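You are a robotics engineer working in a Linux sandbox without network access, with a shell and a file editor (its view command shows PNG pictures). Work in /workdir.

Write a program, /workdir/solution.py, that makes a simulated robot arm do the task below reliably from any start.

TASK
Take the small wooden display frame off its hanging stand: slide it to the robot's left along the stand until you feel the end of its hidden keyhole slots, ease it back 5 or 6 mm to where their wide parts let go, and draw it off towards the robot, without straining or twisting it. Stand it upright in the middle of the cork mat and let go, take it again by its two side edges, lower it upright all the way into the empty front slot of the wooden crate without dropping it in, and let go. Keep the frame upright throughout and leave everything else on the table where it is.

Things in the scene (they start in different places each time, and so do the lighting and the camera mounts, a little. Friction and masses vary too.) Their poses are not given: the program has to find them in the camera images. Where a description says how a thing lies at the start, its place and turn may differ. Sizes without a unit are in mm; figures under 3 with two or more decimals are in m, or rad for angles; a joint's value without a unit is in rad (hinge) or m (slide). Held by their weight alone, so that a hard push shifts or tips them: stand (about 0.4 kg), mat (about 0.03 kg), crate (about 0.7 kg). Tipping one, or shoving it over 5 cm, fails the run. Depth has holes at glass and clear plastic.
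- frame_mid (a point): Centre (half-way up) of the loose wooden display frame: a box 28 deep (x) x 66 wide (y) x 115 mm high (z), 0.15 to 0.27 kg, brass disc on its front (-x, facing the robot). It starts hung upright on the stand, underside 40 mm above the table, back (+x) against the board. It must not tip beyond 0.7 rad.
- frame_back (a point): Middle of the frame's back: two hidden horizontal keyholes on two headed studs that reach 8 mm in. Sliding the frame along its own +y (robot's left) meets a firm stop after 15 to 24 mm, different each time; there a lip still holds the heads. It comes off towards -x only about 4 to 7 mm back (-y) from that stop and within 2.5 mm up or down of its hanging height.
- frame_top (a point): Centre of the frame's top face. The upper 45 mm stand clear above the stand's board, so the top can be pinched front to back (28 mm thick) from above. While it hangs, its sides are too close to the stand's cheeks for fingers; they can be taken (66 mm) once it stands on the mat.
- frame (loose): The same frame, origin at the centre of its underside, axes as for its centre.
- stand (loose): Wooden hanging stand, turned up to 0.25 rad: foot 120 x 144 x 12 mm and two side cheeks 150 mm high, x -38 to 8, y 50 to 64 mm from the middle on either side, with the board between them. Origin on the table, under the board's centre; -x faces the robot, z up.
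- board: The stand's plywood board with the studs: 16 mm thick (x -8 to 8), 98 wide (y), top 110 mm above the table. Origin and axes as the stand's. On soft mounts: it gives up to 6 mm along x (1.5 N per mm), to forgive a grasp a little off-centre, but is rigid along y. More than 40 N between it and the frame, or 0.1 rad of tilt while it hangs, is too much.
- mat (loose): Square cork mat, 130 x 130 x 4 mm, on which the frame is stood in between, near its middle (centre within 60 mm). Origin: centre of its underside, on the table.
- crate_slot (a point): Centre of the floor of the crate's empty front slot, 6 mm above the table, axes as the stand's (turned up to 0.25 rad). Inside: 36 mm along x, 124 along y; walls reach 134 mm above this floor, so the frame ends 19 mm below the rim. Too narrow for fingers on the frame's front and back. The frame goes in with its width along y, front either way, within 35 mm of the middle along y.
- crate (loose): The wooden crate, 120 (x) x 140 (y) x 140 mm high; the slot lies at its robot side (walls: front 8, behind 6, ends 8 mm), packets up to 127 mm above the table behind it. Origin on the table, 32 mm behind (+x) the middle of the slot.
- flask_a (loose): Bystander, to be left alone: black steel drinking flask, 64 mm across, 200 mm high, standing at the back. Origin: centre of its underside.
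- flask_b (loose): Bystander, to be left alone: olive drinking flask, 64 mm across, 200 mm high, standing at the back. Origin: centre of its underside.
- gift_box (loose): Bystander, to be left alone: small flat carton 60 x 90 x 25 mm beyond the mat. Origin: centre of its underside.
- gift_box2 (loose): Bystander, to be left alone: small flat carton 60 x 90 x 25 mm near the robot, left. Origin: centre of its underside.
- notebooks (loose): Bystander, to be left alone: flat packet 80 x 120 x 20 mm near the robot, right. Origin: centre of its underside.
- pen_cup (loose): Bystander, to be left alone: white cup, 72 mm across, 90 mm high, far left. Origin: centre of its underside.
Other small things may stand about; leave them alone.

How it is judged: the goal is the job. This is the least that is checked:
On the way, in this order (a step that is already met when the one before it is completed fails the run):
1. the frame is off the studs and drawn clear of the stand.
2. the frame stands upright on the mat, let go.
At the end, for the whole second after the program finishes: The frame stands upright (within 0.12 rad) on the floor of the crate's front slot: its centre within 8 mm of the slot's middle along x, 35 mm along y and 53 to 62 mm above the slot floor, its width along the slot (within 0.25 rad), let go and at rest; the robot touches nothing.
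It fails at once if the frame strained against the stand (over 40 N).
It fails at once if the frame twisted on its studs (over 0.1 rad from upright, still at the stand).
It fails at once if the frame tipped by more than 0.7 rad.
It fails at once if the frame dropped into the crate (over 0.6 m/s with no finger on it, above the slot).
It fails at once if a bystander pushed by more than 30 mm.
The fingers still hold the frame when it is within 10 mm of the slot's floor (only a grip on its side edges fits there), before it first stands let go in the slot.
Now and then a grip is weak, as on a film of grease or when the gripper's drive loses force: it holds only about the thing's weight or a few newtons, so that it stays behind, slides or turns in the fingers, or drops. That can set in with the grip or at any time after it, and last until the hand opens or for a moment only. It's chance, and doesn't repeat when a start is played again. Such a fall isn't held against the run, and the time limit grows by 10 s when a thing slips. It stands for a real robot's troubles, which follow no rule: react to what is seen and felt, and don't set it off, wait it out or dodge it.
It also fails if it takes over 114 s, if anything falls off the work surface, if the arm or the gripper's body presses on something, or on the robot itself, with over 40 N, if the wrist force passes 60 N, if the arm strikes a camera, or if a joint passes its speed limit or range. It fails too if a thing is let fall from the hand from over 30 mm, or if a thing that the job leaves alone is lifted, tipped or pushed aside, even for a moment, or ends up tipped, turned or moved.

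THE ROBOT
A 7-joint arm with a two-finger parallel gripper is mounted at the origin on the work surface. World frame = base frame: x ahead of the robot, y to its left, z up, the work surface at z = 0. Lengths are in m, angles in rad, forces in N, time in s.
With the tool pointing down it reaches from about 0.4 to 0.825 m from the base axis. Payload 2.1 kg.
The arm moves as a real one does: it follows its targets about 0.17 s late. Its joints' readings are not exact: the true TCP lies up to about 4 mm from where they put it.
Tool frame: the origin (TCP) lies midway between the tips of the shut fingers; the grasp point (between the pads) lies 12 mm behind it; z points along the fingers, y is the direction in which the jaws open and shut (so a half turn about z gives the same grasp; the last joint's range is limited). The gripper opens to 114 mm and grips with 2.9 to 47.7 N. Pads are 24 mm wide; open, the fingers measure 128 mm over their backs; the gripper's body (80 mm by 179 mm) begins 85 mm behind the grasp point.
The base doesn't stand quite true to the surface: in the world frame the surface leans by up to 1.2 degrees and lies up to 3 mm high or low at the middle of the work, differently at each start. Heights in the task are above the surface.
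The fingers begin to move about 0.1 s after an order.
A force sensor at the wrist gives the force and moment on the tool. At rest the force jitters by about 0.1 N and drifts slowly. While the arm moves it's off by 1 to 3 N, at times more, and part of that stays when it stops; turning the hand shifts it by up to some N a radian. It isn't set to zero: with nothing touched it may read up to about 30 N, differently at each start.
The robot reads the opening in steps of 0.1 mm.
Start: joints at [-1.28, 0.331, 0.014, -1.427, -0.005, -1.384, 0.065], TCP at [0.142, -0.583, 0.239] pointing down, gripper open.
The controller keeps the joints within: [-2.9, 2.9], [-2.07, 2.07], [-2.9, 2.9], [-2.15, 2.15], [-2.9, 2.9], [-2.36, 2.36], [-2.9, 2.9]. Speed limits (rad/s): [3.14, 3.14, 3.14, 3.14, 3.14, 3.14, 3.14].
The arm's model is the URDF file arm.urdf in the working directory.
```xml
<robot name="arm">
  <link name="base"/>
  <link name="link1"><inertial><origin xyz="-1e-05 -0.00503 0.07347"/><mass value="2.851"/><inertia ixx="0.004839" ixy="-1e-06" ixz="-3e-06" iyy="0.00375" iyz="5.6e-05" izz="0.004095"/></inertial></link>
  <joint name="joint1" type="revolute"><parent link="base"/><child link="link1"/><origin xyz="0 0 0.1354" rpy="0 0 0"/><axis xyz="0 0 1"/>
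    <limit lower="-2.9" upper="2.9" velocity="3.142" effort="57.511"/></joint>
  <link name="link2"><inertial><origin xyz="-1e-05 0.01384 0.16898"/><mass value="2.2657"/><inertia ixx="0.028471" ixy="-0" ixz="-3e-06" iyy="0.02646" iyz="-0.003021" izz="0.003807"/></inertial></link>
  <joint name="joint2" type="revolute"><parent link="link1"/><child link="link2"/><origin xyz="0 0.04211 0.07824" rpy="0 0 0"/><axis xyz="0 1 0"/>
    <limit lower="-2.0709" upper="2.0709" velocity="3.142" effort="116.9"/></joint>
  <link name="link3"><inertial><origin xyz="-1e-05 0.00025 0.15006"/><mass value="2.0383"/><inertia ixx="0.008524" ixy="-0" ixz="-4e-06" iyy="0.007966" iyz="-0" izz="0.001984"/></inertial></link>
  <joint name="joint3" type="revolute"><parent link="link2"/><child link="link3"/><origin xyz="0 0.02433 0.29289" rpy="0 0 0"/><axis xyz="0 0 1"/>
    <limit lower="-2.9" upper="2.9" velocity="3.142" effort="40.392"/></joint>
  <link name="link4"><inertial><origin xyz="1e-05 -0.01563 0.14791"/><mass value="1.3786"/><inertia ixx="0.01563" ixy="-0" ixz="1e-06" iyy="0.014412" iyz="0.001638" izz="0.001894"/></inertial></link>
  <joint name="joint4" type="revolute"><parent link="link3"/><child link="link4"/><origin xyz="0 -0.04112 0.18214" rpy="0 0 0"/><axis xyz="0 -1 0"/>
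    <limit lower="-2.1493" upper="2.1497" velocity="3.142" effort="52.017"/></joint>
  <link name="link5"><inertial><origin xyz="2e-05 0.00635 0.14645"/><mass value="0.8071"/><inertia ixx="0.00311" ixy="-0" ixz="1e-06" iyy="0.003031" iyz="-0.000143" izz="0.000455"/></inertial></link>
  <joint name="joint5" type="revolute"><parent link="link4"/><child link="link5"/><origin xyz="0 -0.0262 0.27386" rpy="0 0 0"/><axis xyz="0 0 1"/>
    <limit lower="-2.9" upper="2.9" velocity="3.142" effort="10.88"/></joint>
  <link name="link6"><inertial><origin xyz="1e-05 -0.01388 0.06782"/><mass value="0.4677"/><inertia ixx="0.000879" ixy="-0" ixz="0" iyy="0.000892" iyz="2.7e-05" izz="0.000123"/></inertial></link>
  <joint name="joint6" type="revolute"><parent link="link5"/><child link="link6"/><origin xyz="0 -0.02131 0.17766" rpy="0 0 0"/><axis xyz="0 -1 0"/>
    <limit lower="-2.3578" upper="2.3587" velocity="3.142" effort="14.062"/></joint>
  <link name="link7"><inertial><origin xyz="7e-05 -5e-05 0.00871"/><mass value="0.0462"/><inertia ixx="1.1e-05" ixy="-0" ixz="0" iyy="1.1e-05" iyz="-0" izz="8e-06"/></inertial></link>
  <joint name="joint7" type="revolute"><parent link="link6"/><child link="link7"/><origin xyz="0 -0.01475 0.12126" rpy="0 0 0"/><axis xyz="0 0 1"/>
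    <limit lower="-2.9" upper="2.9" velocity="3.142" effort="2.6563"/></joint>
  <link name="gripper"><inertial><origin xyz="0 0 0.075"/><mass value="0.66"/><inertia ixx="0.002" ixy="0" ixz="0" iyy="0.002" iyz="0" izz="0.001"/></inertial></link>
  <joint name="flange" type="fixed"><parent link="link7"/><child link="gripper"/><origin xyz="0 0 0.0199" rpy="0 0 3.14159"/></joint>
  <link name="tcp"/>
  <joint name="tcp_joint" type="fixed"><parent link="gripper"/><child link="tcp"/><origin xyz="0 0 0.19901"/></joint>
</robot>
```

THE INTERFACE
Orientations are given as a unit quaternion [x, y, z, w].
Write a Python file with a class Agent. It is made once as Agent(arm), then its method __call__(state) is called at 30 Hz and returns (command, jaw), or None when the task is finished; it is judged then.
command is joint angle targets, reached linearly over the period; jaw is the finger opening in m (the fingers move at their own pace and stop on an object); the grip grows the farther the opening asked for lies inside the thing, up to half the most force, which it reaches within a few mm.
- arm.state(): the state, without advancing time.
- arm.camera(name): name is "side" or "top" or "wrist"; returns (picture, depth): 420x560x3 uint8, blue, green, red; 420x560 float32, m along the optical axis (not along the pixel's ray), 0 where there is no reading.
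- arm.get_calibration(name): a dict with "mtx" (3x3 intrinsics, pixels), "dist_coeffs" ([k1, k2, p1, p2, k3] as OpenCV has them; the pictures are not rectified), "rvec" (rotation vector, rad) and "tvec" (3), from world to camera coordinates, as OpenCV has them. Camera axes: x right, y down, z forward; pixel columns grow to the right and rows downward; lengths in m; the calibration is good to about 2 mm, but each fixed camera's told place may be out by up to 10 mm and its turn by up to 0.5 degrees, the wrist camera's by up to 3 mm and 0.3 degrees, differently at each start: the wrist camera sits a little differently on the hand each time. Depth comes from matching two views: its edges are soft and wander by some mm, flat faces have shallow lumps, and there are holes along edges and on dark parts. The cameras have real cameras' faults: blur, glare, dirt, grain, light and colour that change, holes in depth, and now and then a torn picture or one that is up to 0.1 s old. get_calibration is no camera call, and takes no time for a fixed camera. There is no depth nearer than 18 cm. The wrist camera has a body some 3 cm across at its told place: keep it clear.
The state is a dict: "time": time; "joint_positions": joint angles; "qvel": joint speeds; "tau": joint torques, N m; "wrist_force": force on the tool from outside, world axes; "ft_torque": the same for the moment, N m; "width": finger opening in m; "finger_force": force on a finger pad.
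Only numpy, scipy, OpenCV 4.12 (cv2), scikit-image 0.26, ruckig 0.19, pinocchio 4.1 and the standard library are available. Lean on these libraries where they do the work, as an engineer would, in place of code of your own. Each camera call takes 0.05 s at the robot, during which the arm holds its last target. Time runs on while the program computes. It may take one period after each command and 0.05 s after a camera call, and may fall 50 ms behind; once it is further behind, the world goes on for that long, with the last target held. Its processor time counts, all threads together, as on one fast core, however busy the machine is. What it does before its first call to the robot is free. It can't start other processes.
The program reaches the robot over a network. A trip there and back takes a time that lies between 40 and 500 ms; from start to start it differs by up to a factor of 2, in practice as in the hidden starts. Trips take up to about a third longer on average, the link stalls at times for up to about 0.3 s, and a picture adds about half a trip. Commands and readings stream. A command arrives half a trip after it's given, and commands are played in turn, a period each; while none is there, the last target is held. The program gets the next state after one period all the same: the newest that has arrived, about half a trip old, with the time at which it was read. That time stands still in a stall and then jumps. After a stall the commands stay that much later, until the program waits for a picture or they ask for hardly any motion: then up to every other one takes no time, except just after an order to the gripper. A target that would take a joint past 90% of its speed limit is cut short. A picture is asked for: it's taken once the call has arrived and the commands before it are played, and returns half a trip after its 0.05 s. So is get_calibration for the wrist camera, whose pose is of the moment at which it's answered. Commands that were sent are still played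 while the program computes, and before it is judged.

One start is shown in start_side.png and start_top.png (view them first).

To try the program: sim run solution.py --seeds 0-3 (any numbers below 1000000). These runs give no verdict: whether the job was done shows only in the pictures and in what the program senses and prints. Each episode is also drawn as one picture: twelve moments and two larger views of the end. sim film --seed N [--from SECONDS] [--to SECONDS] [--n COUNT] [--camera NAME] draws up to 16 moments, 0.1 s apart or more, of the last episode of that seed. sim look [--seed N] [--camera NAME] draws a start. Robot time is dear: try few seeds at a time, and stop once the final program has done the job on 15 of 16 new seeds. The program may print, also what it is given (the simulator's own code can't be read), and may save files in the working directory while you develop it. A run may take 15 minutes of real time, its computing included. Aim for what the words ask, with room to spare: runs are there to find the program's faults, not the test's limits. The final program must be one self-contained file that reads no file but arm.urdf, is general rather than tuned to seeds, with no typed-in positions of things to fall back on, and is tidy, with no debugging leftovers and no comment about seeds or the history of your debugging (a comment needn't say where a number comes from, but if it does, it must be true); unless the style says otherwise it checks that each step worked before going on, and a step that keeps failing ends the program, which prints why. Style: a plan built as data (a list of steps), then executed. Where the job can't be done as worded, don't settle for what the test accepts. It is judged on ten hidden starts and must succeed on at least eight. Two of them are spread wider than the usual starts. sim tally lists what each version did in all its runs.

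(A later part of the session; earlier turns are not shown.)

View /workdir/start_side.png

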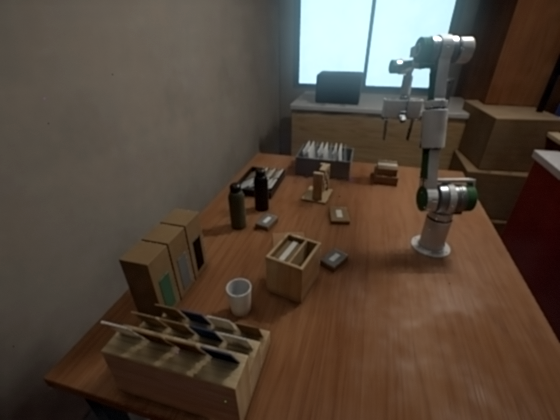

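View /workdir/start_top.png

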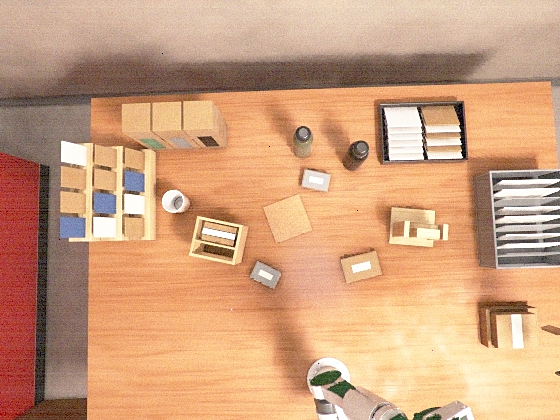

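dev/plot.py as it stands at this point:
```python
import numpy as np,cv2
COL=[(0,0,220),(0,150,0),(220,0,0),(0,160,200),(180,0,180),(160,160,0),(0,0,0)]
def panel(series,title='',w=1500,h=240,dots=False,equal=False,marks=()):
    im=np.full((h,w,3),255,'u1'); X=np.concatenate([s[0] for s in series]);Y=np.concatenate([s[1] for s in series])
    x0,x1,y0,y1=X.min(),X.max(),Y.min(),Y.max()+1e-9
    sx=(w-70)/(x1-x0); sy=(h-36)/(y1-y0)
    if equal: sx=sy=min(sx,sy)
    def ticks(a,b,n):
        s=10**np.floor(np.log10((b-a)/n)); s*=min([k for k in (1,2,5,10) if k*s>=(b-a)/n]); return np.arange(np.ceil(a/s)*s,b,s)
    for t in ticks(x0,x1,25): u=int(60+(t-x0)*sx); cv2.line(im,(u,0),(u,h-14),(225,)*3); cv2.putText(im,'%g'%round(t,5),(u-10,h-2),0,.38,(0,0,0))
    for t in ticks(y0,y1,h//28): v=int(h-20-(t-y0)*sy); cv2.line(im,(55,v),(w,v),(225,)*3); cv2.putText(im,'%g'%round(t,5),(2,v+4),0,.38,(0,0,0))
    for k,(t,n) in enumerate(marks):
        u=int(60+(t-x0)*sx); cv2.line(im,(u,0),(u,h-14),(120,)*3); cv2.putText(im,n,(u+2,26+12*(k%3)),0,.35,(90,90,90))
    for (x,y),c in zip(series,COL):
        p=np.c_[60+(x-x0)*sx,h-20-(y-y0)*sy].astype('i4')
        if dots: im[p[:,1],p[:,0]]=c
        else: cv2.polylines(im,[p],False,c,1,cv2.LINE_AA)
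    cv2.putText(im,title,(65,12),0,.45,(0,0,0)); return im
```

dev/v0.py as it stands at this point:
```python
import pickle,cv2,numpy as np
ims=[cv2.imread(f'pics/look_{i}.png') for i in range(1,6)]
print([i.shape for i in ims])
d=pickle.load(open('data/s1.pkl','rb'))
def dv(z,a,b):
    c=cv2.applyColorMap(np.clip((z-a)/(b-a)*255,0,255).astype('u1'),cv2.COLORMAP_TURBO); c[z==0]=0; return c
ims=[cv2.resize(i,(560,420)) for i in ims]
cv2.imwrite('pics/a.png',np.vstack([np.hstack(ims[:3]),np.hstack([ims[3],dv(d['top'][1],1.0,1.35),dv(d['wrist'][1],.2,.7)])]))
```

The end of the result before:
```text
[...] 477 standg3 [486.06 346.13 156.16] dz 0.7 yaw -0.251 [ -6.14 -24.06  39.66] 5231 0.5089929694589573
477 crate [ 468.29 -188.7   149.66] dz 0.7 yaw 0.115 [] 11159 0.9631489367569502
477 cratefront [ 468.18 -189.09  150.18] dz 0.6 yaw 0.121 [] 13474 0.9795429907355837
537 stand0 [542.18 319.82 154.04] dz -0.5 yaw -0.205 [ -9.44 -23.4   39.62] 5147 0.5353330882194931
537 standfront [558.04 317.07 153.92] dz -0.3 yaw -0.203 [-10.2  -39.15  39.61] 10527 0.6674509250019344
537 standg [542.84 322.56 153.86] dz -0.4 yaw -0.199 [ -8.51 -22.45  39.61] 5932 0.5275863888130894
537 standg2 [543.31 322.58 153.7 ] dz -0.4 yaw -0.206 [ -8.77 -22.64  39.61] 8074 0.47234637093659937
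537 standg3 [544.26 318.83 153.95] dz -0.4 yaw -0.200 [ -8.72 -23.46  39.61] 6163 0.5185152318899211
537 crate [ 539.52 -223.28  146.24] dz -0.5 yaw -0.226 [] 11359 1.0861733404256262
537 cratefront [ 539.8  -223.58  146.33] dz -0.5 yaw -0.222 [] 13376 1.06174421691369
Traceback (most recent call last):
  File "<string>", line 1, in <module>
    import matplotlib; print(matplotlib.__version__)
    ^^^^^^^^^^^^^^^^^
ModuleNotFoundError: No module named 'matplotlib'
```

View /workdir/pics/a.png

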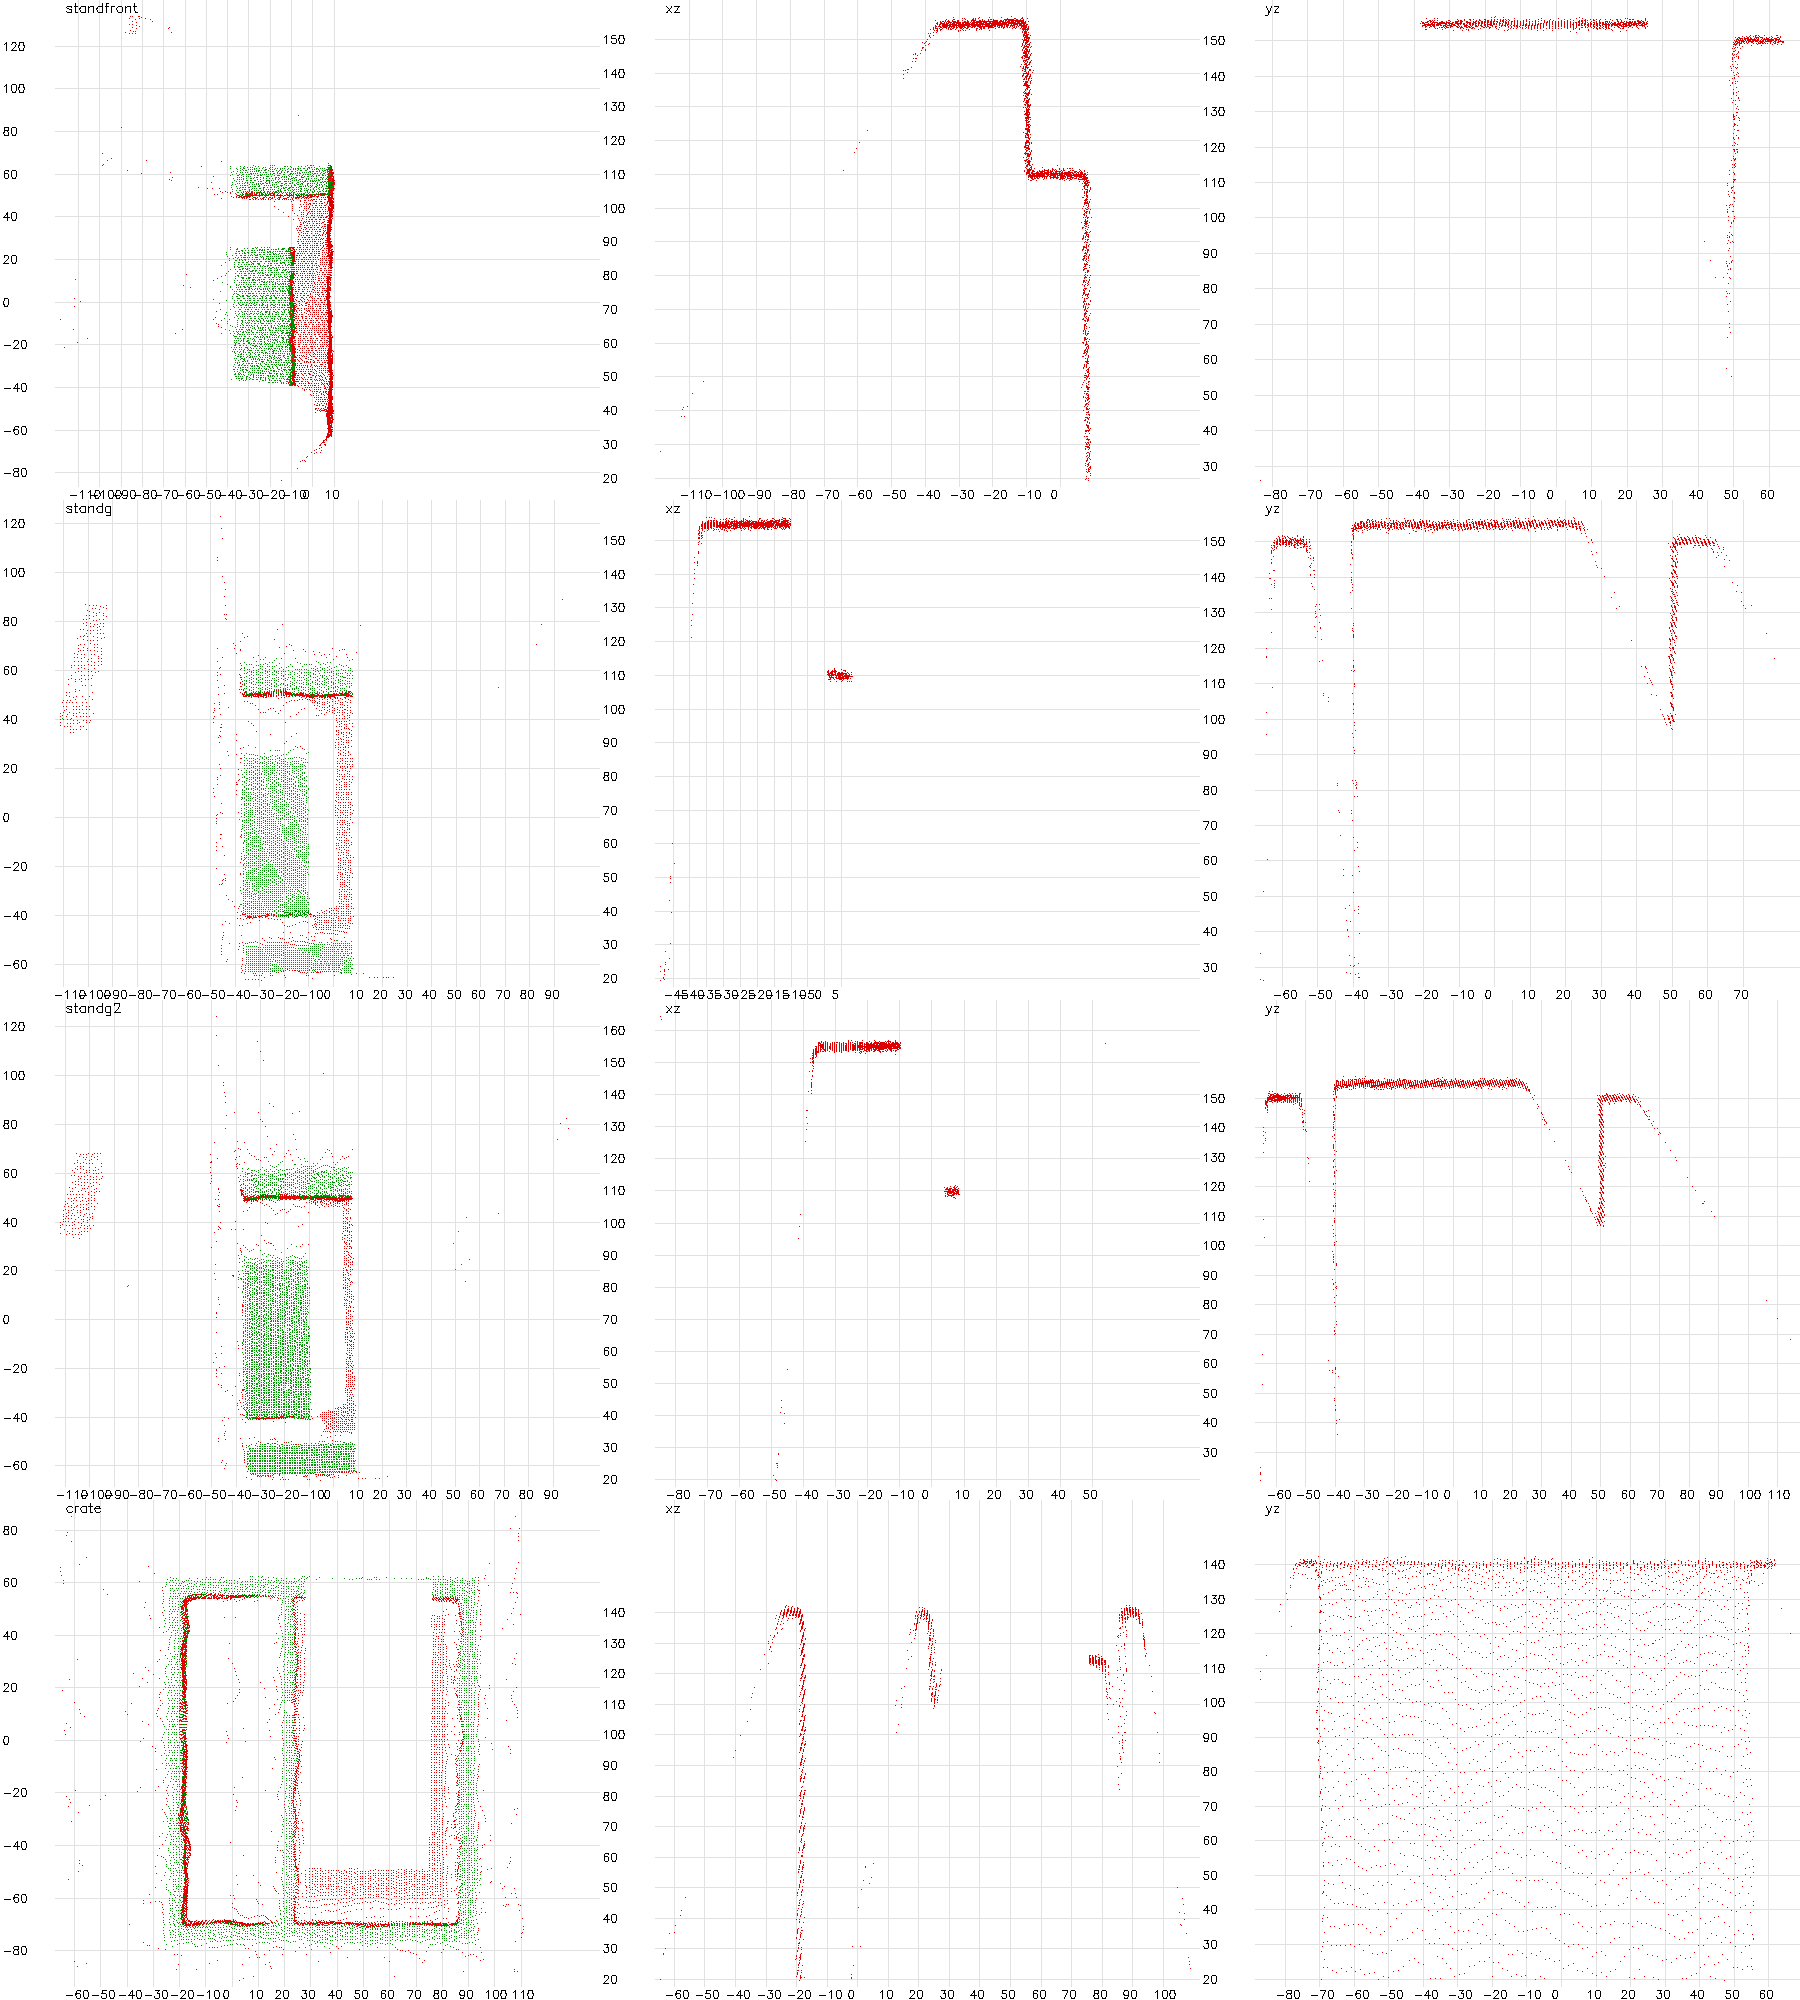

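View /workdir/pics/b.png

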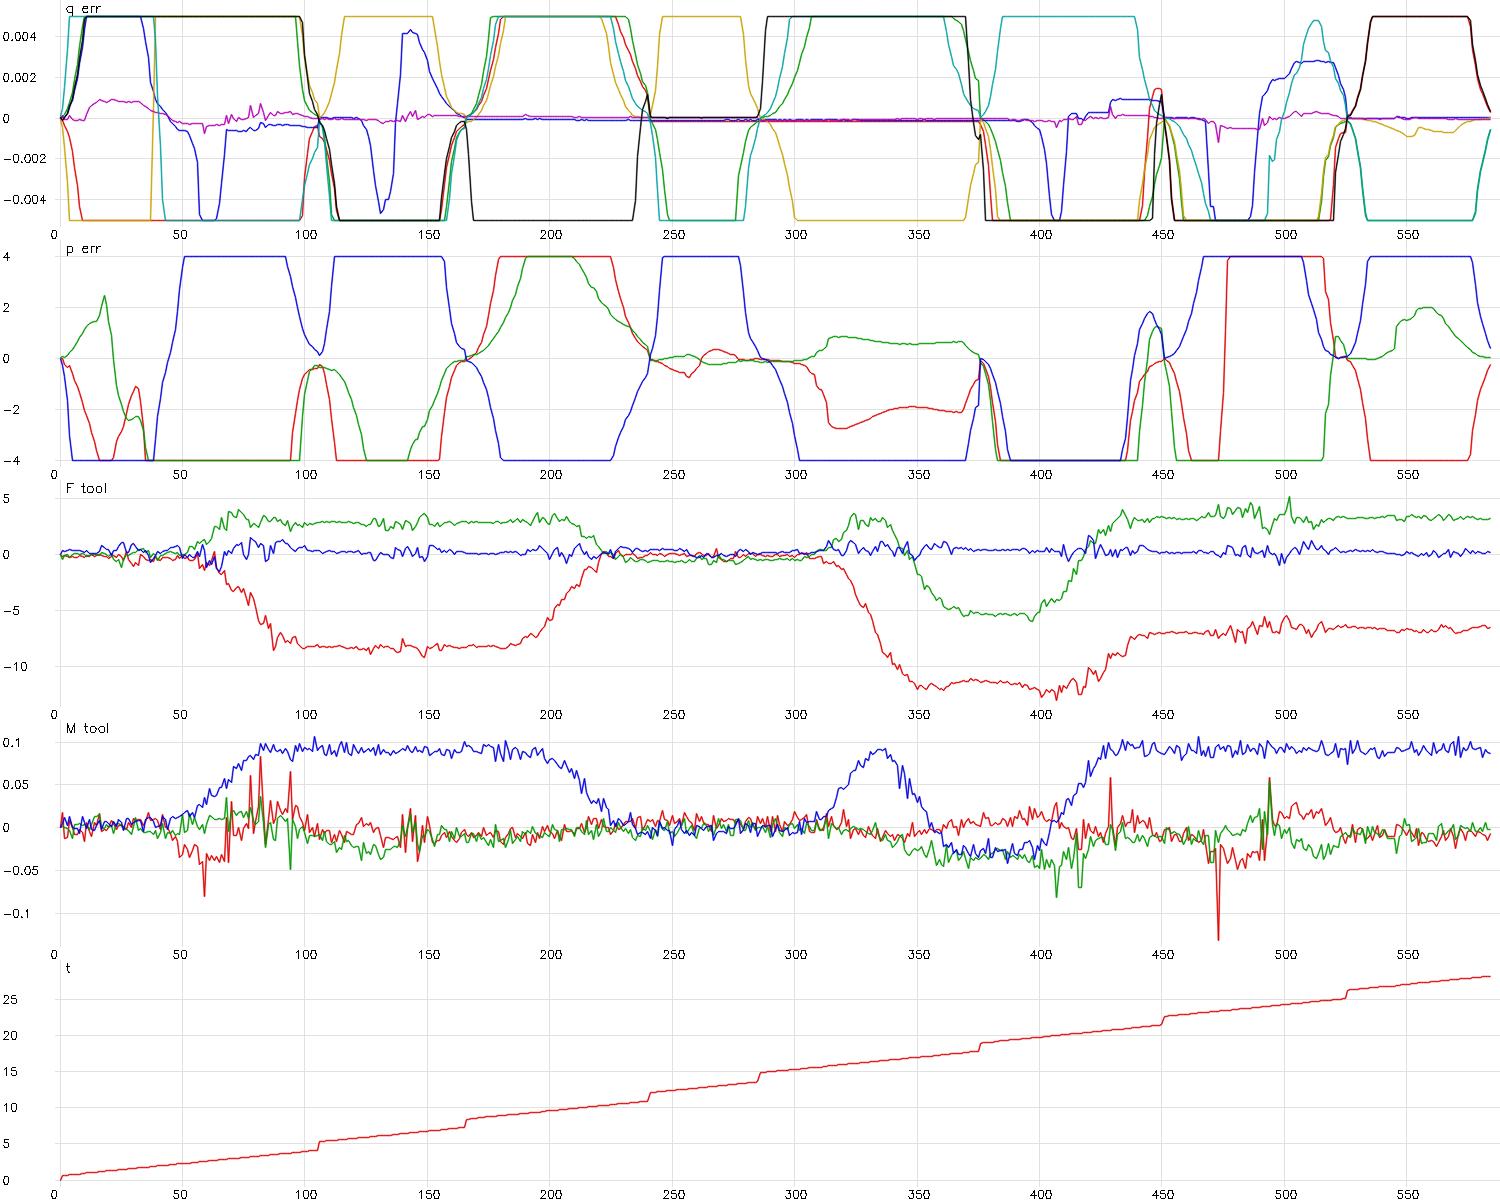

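```bash
cd /workdir; cat > solution.py <<'E'
"""Take the display frame off its keyhole stand, re-grip it on the mat and file it in the crate."""
from collections import deque, namedtuple

import cv2
import numpy as np
import pinocchio as pin
from numpy.linalg import inv, norm
from ruckig import InputParameter, Ruckig, Trajectory
from scipy.optimize import least_squares
from scipy.spatial.transform import Rotation

DT = 1 / 30
MM = 1e-3

# Shapes as rows of boxes (x0, x1, y0, y1, z0, z1).
FRAME = MM * np.array([[-14, 14, -33, 33, 0, 115]])
STAND = MM * np.array([[-38, 8, 50, 64, 0, 150], [-38, 8, -64, -50, 0, 150], [-8, 8, -49, 49, 0, 110]])
CRATE = MM * np.array([[-26, -18, -70, 70, 0, 140], [18, 24, -70, 70, 0, 140], [86, 94, -70, 70, 0, 140],
                       [-26, 94, 62, 70, 0, 140], [-26, 94, -70, -62, 0, 140]])  # about the slot's middle
THICK, WIDE, TALL = 28 * MM, 66 * MM, 115 * MM
HANG_X, HANG_Z = -23 * MM, 40 * MM
MAT_HALF, MAT_TOP = 65 * MM, 4 * MM
SLOT_FLOOR, RIM = 6 * MM, 140 * MM
OPEN = 114 * MM


class StepFailed(Exception):
    """A step did not have its effect."""


# ---------------------------------------------------------------- poses

def pose(x=0.0, y=0.0, z=0.0, yaw=0.0):
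    T = np.eye(4)
    T[:3, :3] = pin.rpy.rpyToMatrix(0.0, 0.0, float(yaw))
    T[:3, 3] = x, y, z
    return T


def hand(x=0.0, y=0.0, z=0.0, yaw=0.0):
    """A tool pose that points down, with the wrist camera on the side given by yaw."""
    return pose(x, y, z, yaw) @ np.diag([1.0, -1.0, -1.0, 1.0])


def apply(T, points):
    return points @ T[:3, :3].T + T[:3, 3]


def shifted(T, offset):
    return pose(*offset) @ T


def yaw_of(T):
    return np.arctan2(T[1, 0], T[0, 0])


def wrap(angle, period=2 * np.pi):
    return (angle + period / 2) % period - period / 2


def profile(start, goal, speed, acceleration, jerk):
    """Samples, one per period, of a jerk-limited straight move from rest to rest."""
    n = len(start)
    request, trajectory = InputParameter(n), Trajectory(n)
    request.current_position, request.target_position = list(start), list(goal)
    request.max_velocity, request.max_acceleration, request.max_jerk = (
        list(np.broadcast_to(limit, n)) for limit in (speed, acceleration, jerk))
    Ruckig(n).calculate(request, trajectory)
    times = np.arange(1, int(trajectory.duration / DT) + 2) * DT
    return [np.array(trajectory.at_time(min(t, trajectory.duration))[0]) for t in times]


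class Kinematics:
    LIMITS = np.array([2.9, 2.07, 2.9, 2.15, 2.9, 2.36, 2.9]) - 0.03

    def __init__(self):
        self.model = pin.buildModelFromUrdf("arm.urdf")
        self.data = self.model.createData()
        self.tcp = self.model.getFrameId("tcp")

    def forward(self, q):
        pin.framesForwardKinematics(self.model, self.data, q)
        return self.data.oMf[self.tcp].homogeneous.copy()

    def inverse(self, T, q):
        """Joints near q for the tool pose T; the elbow stays up unless a joint limit needs it elsewhere."""
        for _ in range(40):
            now = self.forward(q)
            error = np.r_[T[:3, 3] - now[:3, 3], pin.log3(T[:3, :3] @ now[:3, :3].T)]
            J = pin.computeFrameJacobian(self.model, self.data, q, self.tcp, pin.LOCAL_WORLD_ALIGNED)
            wish = np.clip(q, -self.LIMITS, self.LIMITS) - q
            weight = np.where(wish != 0, 0.3, 1e-4)
            wish[2], weight[2] = -q[2], 5e-3
            step = np.linalg.solve(J.T @ J + np.diag(weight ** 2), J.T @ error + weight ** 2 * wish)
            q = q + step * min(1.0, 0.3 / (abs(step).max() + 1e-12))
            if abs(step).max() < 1e-6:
                break
        if norm(error[:3]) > 2 * MM or norm(error[3:]) > 0.02:
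            raise StepFailed(f"the tool cannot reach {T[:3, 3].round(3)}")
        return q


# ---------------------------------------------------------------- seeing

def pixel_rays(calibration):
    v, u = np.mgrid[:420, :560]
    pixels = np.stack([u, v], -1).reshape(-1, 1, 2).astype(float)
    xy = cv2.undistortPointsIter(pixels, calibration["mtx"], calibration["dist_coeffs"], None, None,
                                 (cv2.TERM_CRITERIA_COUNT, 12, 0))
    return np.dstack([xy.reshape(420, 560, 2), np.ones((420, 560))])


def camera_pose(calibration):
    T = np.eye(4)
    T[:3, :3], T[:3, 3] = cv2.Rodrigues(calibration["rvec"])[0], np.ravel(calibration["tvec"])
    return inv(T)


def depth_points(depth, rays):
    valid = depth > 0
    return rays[valid] * depth[valid, None]


def table_pose(points, near, radius):
    """The table's plane around `near`, as a pose whose x and y follow the world's."""
    P = points[::5]
    P = P[(abs(P[:, 2]) < 0.03) & (norm(P[:, :2] - near, axis=1) < radius)]
    if len(P) < 300:
        raise StepFailed("the table is not in the depth picture")
    A = np.c_[P[:, :2] - near, np.ones(len(P))]
    keep = np.ones(len(P), bool)
    for _ in range(10):
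        plane = np.linalg.lstsq(A[keep], P[keep, 2], rcond=None)[0]
        residual = abs(P[:, 2] - A @ plane)
        keep = residual < 3 * np.median(residual)
    T = pose(*near, plane[2])
    T[:3, :3] = pin.exp3(np.array([plane[1], -plane[0], 0.0]))
    return T @ pose(*-np.asarray(near))


class HeightMap:
    """Heights above the table within the arm's reach; NaN where nothing was seen."""
    CELL, CORNER, SHAPE = 5 * MM, np.array([0.15, -0.75]), (160, 300)

    def __init__(self, points):
        cells = np.floor((points[:, :2] - self.CORNER) / self.CELL).astype(int)
        inside = ((cells >= 0) & (cells < self.SHAPE)).all(1)
        index, z = np.ravel_multi_index(cells[inside].T, self.SHAPE), points[inside, 2]
        size = np.prod(self.SHAPE)
        count = np.bincount(index, minlength=size)
        top = np.full(size, -1.0)
        np.maximum.at(top, index, z)
        self.top = np.where(count > 0, top, np.nan).reshape(self.SHAPE)
        self.mean = (np.bincount(index, z, size) / np.where(count > 0, count, np.nan)).reshape(self.SHAPE)

    def match(self, inside, around, half_x, half_y, yaws):
        """Score and pose of the rectangle that collects most of `inside` within it and of `around` about it."""
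        gx, gy = np.mgrid[-26:27, -26:27] * self.CELL
        best = (-np.inf, None)
        for yaw in yaws:
            c, s = np.cos(yaw), np.sin(yaw)
            d = np.maximum(abs(c * gx + s * gy) - half_x, abs(c * gy - s * gx) - half_y)
            score = sum(cv2.filter2D(layer.astype("f4"), -1, (mask / mask.sum()).astype("f4"),
                                     borderType=cv2.BORDER_CONSTANT)
                        for layer, mask in ((inside, d < 0), (around, (d > 6 * MM) & (d < 26 * MM))))
            cell = np.unravel_index(score.argmax(), self.SHAPE)
            if score[cell] > best[0]:
                best = (score[cell], pose(*self.CORNER + (np.array(cell) + 0.5) * self.CELL, 0, yaw))
        return best


def box_distance(points, boxes):
    """Signed distance from each point to the nearest of the boxes."""
    d = abs(points[:, None] - (boxes[:, ::2] + boxes[:, 1::2]) / 2) - (boxes[:, 1::2] - boxes[:, ::2]) / 2
    return (norm(np.maximum(d, 0), axis=2) + np.minimum(d.max(2), 0)).min(1)


def thin(points, count):
    return points[np.linspace(0, len(points) - 1, min(count, len(points))).astype(int)]


def fit_shape(points, guess, shape, extra=()):
    """Slide and turn a shape of boxes on the table until it fits the points.

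    `shape(*extra)` gives the boxes. Their top faces are fitted first, since those cannot be mistaken for one
    another as the two faces of a thin wall can. Returns the pose and the fitted extra parameters.
    """
    P = apply(inv(guess), points)
    boxes = shape(*extra)
    P = P[(P[:, 2] > boxes[:, 4].min() + 0.03) & (abs(P) < 0.2).all(1)]
    P = P[box_distance(P, boxes) < 0.025]
    tops = P[(abs(P[:, 2:] - boxes[:, 5]) < 2 * MM).any(1)]
    if len(tops) < 150:
        raise StepFailed("too little of it shows in the depth picture")

    def residual(x, Q):
        return box_distance(apply(inv(pose(*x[:4])), Q), shape(*x[4:]))

    def overhang(x, Q):
        L, B = apply(inv(pose(x[0], x[1], 0, x[3])), Q), shape(*x[4:])
        d = np.maximum(np.maximum(B[:, :4:2] - L[:, None, :2], L[:, None, :2] - B[:, 1:4:2]) + 0.5 * MM, 0)
        return (norm(d, axis=2) + 10 * np.maximum(abs(L[:, 2:] - B[:, 5]) - 2.5 * MM, 0)).min(1)

    x = np.r_[0.0, 0.0, 0.0, 0.0, extra]
    scale = np.r_[MM, MM, MM, 0.02, np.full(len(extra), MM)]
    options = dict(x_scale=scale, max_nfev=25, ftol=1e-4, gtol=1e-12)
    x = least_squares(overhang, x, args=(thin(tops, 700),), loss="soft_l1", f_scale=2 * MM, **options).x
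    near = thin(P[abs(residual(x, P)) < 4 * MM], 2000)
    x = least_squares(residual, x, args=(near,), loss="cauchy", f_scale=1.2 * MM, **options).x
    if np.mean(abs(residual(x, tops)) < 2.5 * MM) < 0.75:
        raise StepFailed("the depth picture does not fit its shape")
    return guess @ pose(*x[:4]), x[4:]


def loaded_stand(y):
    return np.vstack([STAND, FRAME + np.repeat([HANG_X, y, HANG_Z], 2)])


# ---------------------------------------------------------------- the robot

class Robot:
    """Motions are generators that yield one command per period."""

    def __init__(self, arm):
        self.arm, self.kinematics = arm, Kinematics()
        self.top_calibration = arm.get_calibration("top")
        self.state = arm.state()
        self.q, self.jaw = np.array(self.state["joint_positions"], float), OPEN
        wrist = arm.get_calibration("wrist")
        self.mount = inv(self.tcp()) @ camera_pose(wrist)
        self.rays = {"top": pixel_rays(self.top_calibration), "wrist": pixel_rays(wrist)}
        self.readings = deque(maxlen=30)

    def update(self, state):
        self.state = state
        if not self.readings or state["time"] > self.readings[-1]["time"]:
            self.readings.append(state)

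    def tcp(self):
        return self.kinematics.forward(np.array(self.state["joint_positions"], float))

    def target(self):
        return self.kinematics.forward(self.q)

    def force(self, count=3):
        return np.mean([s["wrist_force"] for s in list(self.readings)[-count:]], axis=0)

    def wait(self, seconds):
        end = self.state["time"] + seconds
        while self.state["time"] < end:
            yield self.q, self.jaw

    def settle(self, tolerance=1e-3):
        end = self.state["time"] + 1.5
        while self.state["time"] < end and abs(self.state["joint_positions"] - self.q).max() > tolerance:
            yield self.q, self.jaw

    def steady_force(self):
        yield from self.settle(5e-4)
        yield from self.wait(0.25)
        return self.force(7)

    def swing(self, T):
        """A move in joint space, for the empty hand above everything."""
        seed = self.q.copy()
        seed[0] = np.arctan2(T[1, 3], T[0, 3])
        seed[6] = seed[0] - yaw_of(T)
        goal = self.kinematics.inverse(T, seed)
        reach = np.max(abs(goal - self.q) / [1.2, 1.0, 1.2, 1.2, 1.5, 1.5, 2.3]) + 1e-6
        start = self.q
        for (s,) in profile([0.0], [reach], 1.0, 2.5, 15.0):
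            self.q = start + (goal - start) * s / reach
            yield self.q, self.jaw

    def line(self, T, speed=0.2, until=None):
        """A straight move of the tool. Returns True if `until` cut it short."""
        start = self.target()
        turn = yaw_of(T) - yaw_of(start)
        lean = [pin.log3((X @ inv(hand(yaw=yaw_of(X))))[:3, :3]) for X in (start, T)]
        length = max(norm(T[:3, 3] - start[:3, 3]), 0.15 * abs(turn), 0.2 * norm(lean[1] - lean[0]), 1e-6)
        for (s,) in profile([0.0], [length], speed, 0.6, 4.0):
            if until is not None and until():
                return True
            u = s / length
            X = hand(*(1 - u) * start[:3, 3] + u * T[:3, 3], yaw_of(start) + u * turn)
            X[:3, :3] = pin.exp3((1 - u) * lean[0] + u * lean[1]) @ X[:3, :3]
            self.q = self.kinematics.inverse(X, self.q)
            yield self.q, self.jaw
        return False

    def nudge(self, offset, speed=0.2, until=None):
        return (yield from self.line(shifted(self.target(), offset), speed, until))

    def move_jaw(self, opening, speed=0.2):
        start, steps = self.jaw, int(abs(opening - self.jaw) / speed / DT) + 1
        for self.jaw in np.linspace(start, opening, steps + 1)[1:]:
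            yield self.q, self.jaw

    def top_points(self):
        depth = self.arm.camera("top")[1]
        return apply(camera_pose(self.top_calibration), depth_points(depth, self.rays["top"]))

    def look(self):
        """What the wrist camera sees once the arm is still, as points in the world."""
        yield from self.settle(3e-3)
        for _ in range(4):
            yield self.q, self.jaw
        depth = self.arm.camera("wrist")[1]
        self.update(self.arm.state())
        return apply(self.tcp() @ self.mount, depth_points(depth, self.rays["wrist"]))
E
cp solution.py dev/core.py
cat > dev/exp1_body.py <<'E'

class Agent:
    def __init__(s,arm):
        s.r=Robot(arm); s.g=s.run(); s.step=''
    def __call__(s,st):
        s.r.update(st); return next(s.g,None)
    def see(s,guess,shape,extra=()):
        P=yield from s.r.look()
        t=table_pose(P,guess[:2,3],.25); g=t@pose(*guess[:2,3],0,yaw_of(guess))
        T,e=fit_shape(P,g,shape,extra); print(s.step,(T@[0,0,.14,1])[:3]*1e3,yaw_of(T),T[:2,2],e*1e3); return T,e
    def run(s):
        np.set_printoptions(precision=3,suppress=True)
        r=s.r
        P=r.top_points(); t=table_pose(P,np.array([.55,0]),.45); H=HeightMap(apply(inv(t),P))
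        hi=(H.top>.115)&(H.top<.17); tall=-2.*(H.top>.06); yaws=np.arange(-.45,.46,.05)
        sc,stand=H.match(hi,tall,.02,.064,yaws); stand=stand@pose(.018); sc2,crate=H.match(hi,tall,.06,.07,yaws); crate=crate@pose(-.034)
        yield from r.nudge([0,0,.06])
        s.step='look1'
        yield from r.swing(stand@hand(-.02,0,.29,np.pi/2)); yield from r.line(stand@hand(-.02,0,.2,np.pi/2))
        A,e=yield from s.see(stand,loaded_stand,[-.007])
        s.step='look2'
        yield from r.swing(stand@hand(-.02,0,.2,-np.pi/2))
        B,e2=yield from s.see(stand,loaded_stand,[-.007])
        A=A@pose(z=.14);B=B@pose(z=.14); S=pin.SE3.Interpolate(pin.SE3(A),pin.SE3(B),.5).homogeneous
        T=r.tcp(); r.mount=inv(T)@S@inv(B)@T@r.mount; S=S@pose(z=-.14); y=(e[0]+e2[0])/2
        s.step='down'
        yield from r.move_jaw(.06)
        yield from r.line(S@hand(HANG_X,y,.165,-np.pi/2)); yield from r.line(S@hand(HANG_X,y,.12,-np.pi/2),.06)
        f0=yield from r.steady_force(); s.step='grip'
        yield from r.move_jaw(.034); yield from r.move_jaw(.018,.02); yield from r.wait(.8)
        f1=yield from r.steady_force(); print('df',(f1-f0)@S[:3,:3],r.state['width'],r.state['finger_force'])
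        yield from r.look(); s.step='slide'
        yield from r.nudge(S[:3,1]*.026,.004); yield from r.steady_force(); yield from r.look(); s.step='back'
        yield from r.nudge(S[:3,1]*-.0057,.003); yield from r.steady_force(); yield from r.look(); s.step='draw'
        f2=r.force(7)
        hit=yield from r.nudge(S[:3,0]*-.014,.005,lambda:(r.force()-f2)@S[:3,0]>4); print('hit',hit)
        yield from r.steady_force()
        if hit: return
        yield from r.nudge(S[:3,0]*-.035,.04); yield from r.look(); s.step='end'
        yield from r.wait(.3)
E
cat > dev/logwrap.py <<'E'

import pickle as _pk, time as _tm
_Inner=Agent
class _Arm:
    def __init__(s,arm,owner): s.arm=arm; s.o=owner
    def state(s): return s.arm.state()
    def get_calibration(s,n): return s.arm.get_calibration(n)
    def camera(s,n):
        im=s.arm.camera(n); st=s.arm.state(); a=getattr(s.o,'a',None)
        s.o.shots.append((n,a.step if a else '',cv2.imencode('.jpg',im[0])[1],im[1],st,s.o.rob().mount.copy() if a else None))
        if s.o.key is None: s.o.key=int(abs(float(im[1][200:220,200:300].sum()))*1000)%100000
        return im
class Agent:
    def __init__(s,arm):
        s.shots=[];s.log=[];s.key=None; s.a=_Inner(_Arm(arm,s)); s.cal=arm.get_calibration('top')
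    def rob(s): return getattr(s.a,'r',None) or s.a.robot
    def __call__(s,st):
        try: r=s.a(st)
        except Exception:
            import traceback; print(traceback.format_exc()); r=None
        if r is None or st['time']>112 and not getattr(s,'saved',0):
            s.saved=1
            name='data/r%05d.pkl'%s.key; print('LOG',name,'t',st['time'])
            _pk.dump(dict(log=s.log,shots=s.shots,cal=s.cal),open(name,'wb'))
        if r is not None: s.log.append((st,r,s.a.step))
        return r
E
cat > dev/pl.py <<'E'
import sys,pickle;sys.path.insert(0,'dev')
from core import *
from plot import panel
K=Kinematics()
def plot(f,t0,t1,w=1500,h=220):
    d=pickle.load(open(f'data/r{f}.pkl','rb')); L=[l for l in d['log'] if t0<=l[0]['time']<=t1]
    t=np.array([l[0]['time'] for l in L]); T=np.array([K.forward(l[0]['joint_positions']) for l in L]); U=np.array([K.forward(l[1][0]) for l in L])
    R=T[len(T)//2,:3,:3]@np.array([[0,-1,0],[-1,0,0],[0,0,-1]]).T
    p=(T[:,:3,3]-T[0,:3,3])@R*1e3;u=(U[:,:3,3]-T[0,:3,3])@R*1e3
    F=np.array([l[0]['wrist_force'] for l in L]);F=(F-F[:4].mean(0))@R;M=np.array([l[0]['ft_torque'] for l in L]);M=(M-M[:4].mean(0))@R
    mk=[(t[i],L[i][2]) for i in range(1,len(L)) if L[i][2]!=L[i-1][2]]
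    return np.vstack([panel([(t,p[:,k]) for k in range(3)]+[(t,u[:,k]) for k in range(3)],f+' pos (r: jaw axis, g: -tool x, b: up)',w,h,marks=mk),panel([(t,F[:,k]) for k in range(3)],'F',w,h+60,marks=mk),panel([(t,M[:,k]) for k in range(3)],'M',w,h-60),panel([(t,np.array([l[0]['finger_force'] for l in L])),(t,np.array([l[0]['width']*1e3 for l in L]))],'grip N / width',w,h-80)])
def span(f,a,b):
    d=pickle.load(open(f'data/r{f}.pkl','rb'))
    return min(l[0]['time'] for l in d['log'] if a in l[2])-.2,max(l[0]['time'] for l in d['log'] if b in l[2])
if __name__=='__main__':
    a,b=sys.argv[1:3]; fs=sys.argv[3:]
    ims=[plot(f,*((float(a),float(b)) if a[0].isdigit() else span(f,a,b)),w=1500 if len(fs)<3 else 1000) for f in fs]
    if len(fs)>2:
        if len(ims)%2: ims.append(ims[0]*0)
        ims=[np.hstack(ims[i:i+2]) for i in range(0,len(ims),2)]
    cv2.imwrite('pics/a.png',np.vstack(ims))
E
cat dev/core.py dev/exp1_body.py dev/logwrap.py > dev/exp1.py; sim run dev/exp1.py --seeds 0-3
```

```text
seed 0: ran (6.85 s, 0.42 s of it while the program computed)
  peaks (forces smoothed over 0.04 s; joint_speed as a share of its limit): {'wrist_N': 1.88, 'joint_speed': 0.4}
  printed:
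    Traceback (most recent call last):
      File "/workdir/dev/exp1.py", line 368, in __call__
        try: r=s.a(st)
               ~~~^^^^
      File "/workdir/dev/exp1.py", line 316, in __call__
        s.r.update(st); return next(s.g,None)
                               ~~~~^^^^^^^^^^
      File "/workdir/dev/exp1.py", line 330, in run
        A,e=yield from s.see(stand,loaded_stand,[-.007])
            ^^^^^^^^^^^^^^^^^^^^^^^^^^^^^^^^^^^^^^^^^^^^
      File "/workdir/dev/exp1.py", line 320, in see
        T,e=fit_shape(P,g,shape,extra); print(s.step,(T@[0,0,.14,1])[:3]*1e3,yaw_of(T),T[:2,2],e*1e3); return T,e
            ~~~~~~~~~^^^^^^^^^^^^^^^^^
      File "/workdir/dev/exp1.py", line 211, in fit_shape
        raise StepFailed("the depth picture does not fit its shape")
    program.StepFailed: the depth picture does not fit its shape
    
    LOG data/r04050.pkl t 5.1417
seed 1: ran (6.72 s, 0.42 s of it while the program computed)
  peaks (forces smoothed over 0.04 s; joint_speed as a share of its limit): {'wrist_N': 1.32, 'joint_speed': 0.75}
  printed:
    Traceback (most recent call last):
      File "/workdir/dev/exp1.py", line 368, in __call__
        try: r=s.a(st)
               ~~~^^^^
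      File "/workdir/dev/exp1.py", line 316, in __call__
        s.r.update(st); return next(s.g,None)
                               ~~~~^^^^^^^^^^
      File "/workdir/dev/exp1.py", line 330, in run
        A,e=yield from s.see(stand,loaded_stand,[-.007])
            ^^^^^^^^^^^^^^^^^^^^^^^^^^^^^^^^^^^^^^^^^^^^
      File "/workdir/dev/exp1.py", line 320, in see
        T,e=fit_shape(P,g,shape,extra); print(s.step,(T@[0,0,.14,1])[:3]*1e3,yaw_of(T),T[:2,2],e*1e3); return T,e
            ~~~~~~~~~^^^^^^^^^^^^^^^^^
      File "/workdir/dev/exp1.py", line 211, in fit_shape
        raise StepFailed("the depth picture does not fit its shape")
    program.StepFailed: the depth picture does not fit its shape
    
    LOG data/r64132.pkl t 4.775
seed 2: ran (6.9 s, 0.39 s of it while the program computed)
  peaks (forces smoothed over 0.04 s; joint_speed as a share of its limit): {'wrist_N': 2.24, 'joint_speed': 0.4}
  printed:
    Traceback (most recent call last):
      File "/workdir/dev/exp1.py", line 368, in __call__
        try: r=s.a(st)
               ~~~^^^^
      File "/workdir/dev/exp1.py", line 316, in __call__
        s.r.update(st); return next(s.g,None)
                               ~~~~^^^^^^^^^^
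      File "/workdir/dev/exp1.py", line 330, in run
        A,e=yield from s.see(stand,loaded_stand,[-.007])
            ^^^^^^^^^^^^^^^^^^^^^^^^^^^^^^^^^^^^^^^^^^^^
      File "/workdir/dev/exp1.py", line 320, in see
        T,e=fit_shape(P,g,shape,extra); print(s.step,(T@[0,0,.14,1])[:3]*1e3,yaw_of(T),T[:2,2],e*1e3); return T,e
            ~~~~~~~~~^^^^^^^^^^^^^^^^^
      File "/workdir/dev/exp1.py", line 211, in fit_shape
        raise StepFailed("the depth picture does not fit its shape")
    program.StepFailed: the depth picture does not fit its shape
    
    LOG data/r82996.pkl t 5.1667
seed 3: ran (8.92 s, 0.49 s of it while the program computed)
  peaks (forces smoothed over 0.04 s; joint_speed as a share of its limit): {'wrist_N': 1.5, 'joint_speed': 0.75}
  printed:
    look1 [ 590.762 -239.952  139.316] 0.04892533907910785 [-0.013  0.001] [-10.032]
    Traceback (most recent call last):
      File "/workdir/dev/exp1.py", line 368, in __call__
        try: r=s.a(st)
               ~~~^^^^
      File "/workdir/dev/exp1.py", line 316, in __call__
        s.r.update(st); return next(s.g,None)
                               ~~~~^^^^^^^^^^
      File "/workdir/dev/exp1.py", line 333, in run
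        B,e2=yield from s.see(stand,loaded_stand,[-.007])
             ^^^^^^^^^^^^^^^^^^^^^^^^^^^^^^^^^^^^^^^^^^^^
      File "/workdir/dev/exp1.py", line 320, in see
        T,e=fit_shape(P,g,shape,extra); print(s.step,(T@[0,0,.14,1])[:3]*1e3,yaw_of(T),T[:2,2],e*1e3); return T,e
            ~~~~~~~~~^^^^^^^^^^^^^^^^^
      File "/workdir/dev/exp1.py", line 211, in fit_shape
        raise StepFailed("the depth picture does not fit its shape")
    program.StepFailed: the depth picture does not fit its shape
    
    LOG data/r09480.pkl t 7.1667
seed 0 drawn, picture: /workdir/pics/film_9_0.png
seed 1 drawn, picture: /workdir/pics/film_9_1.png
seed 2 drawn, picture: /workdir/pics/film_9_2.png
seed 3 drawn, picture: /workdir/pics/film_9_3.png
4 run
```

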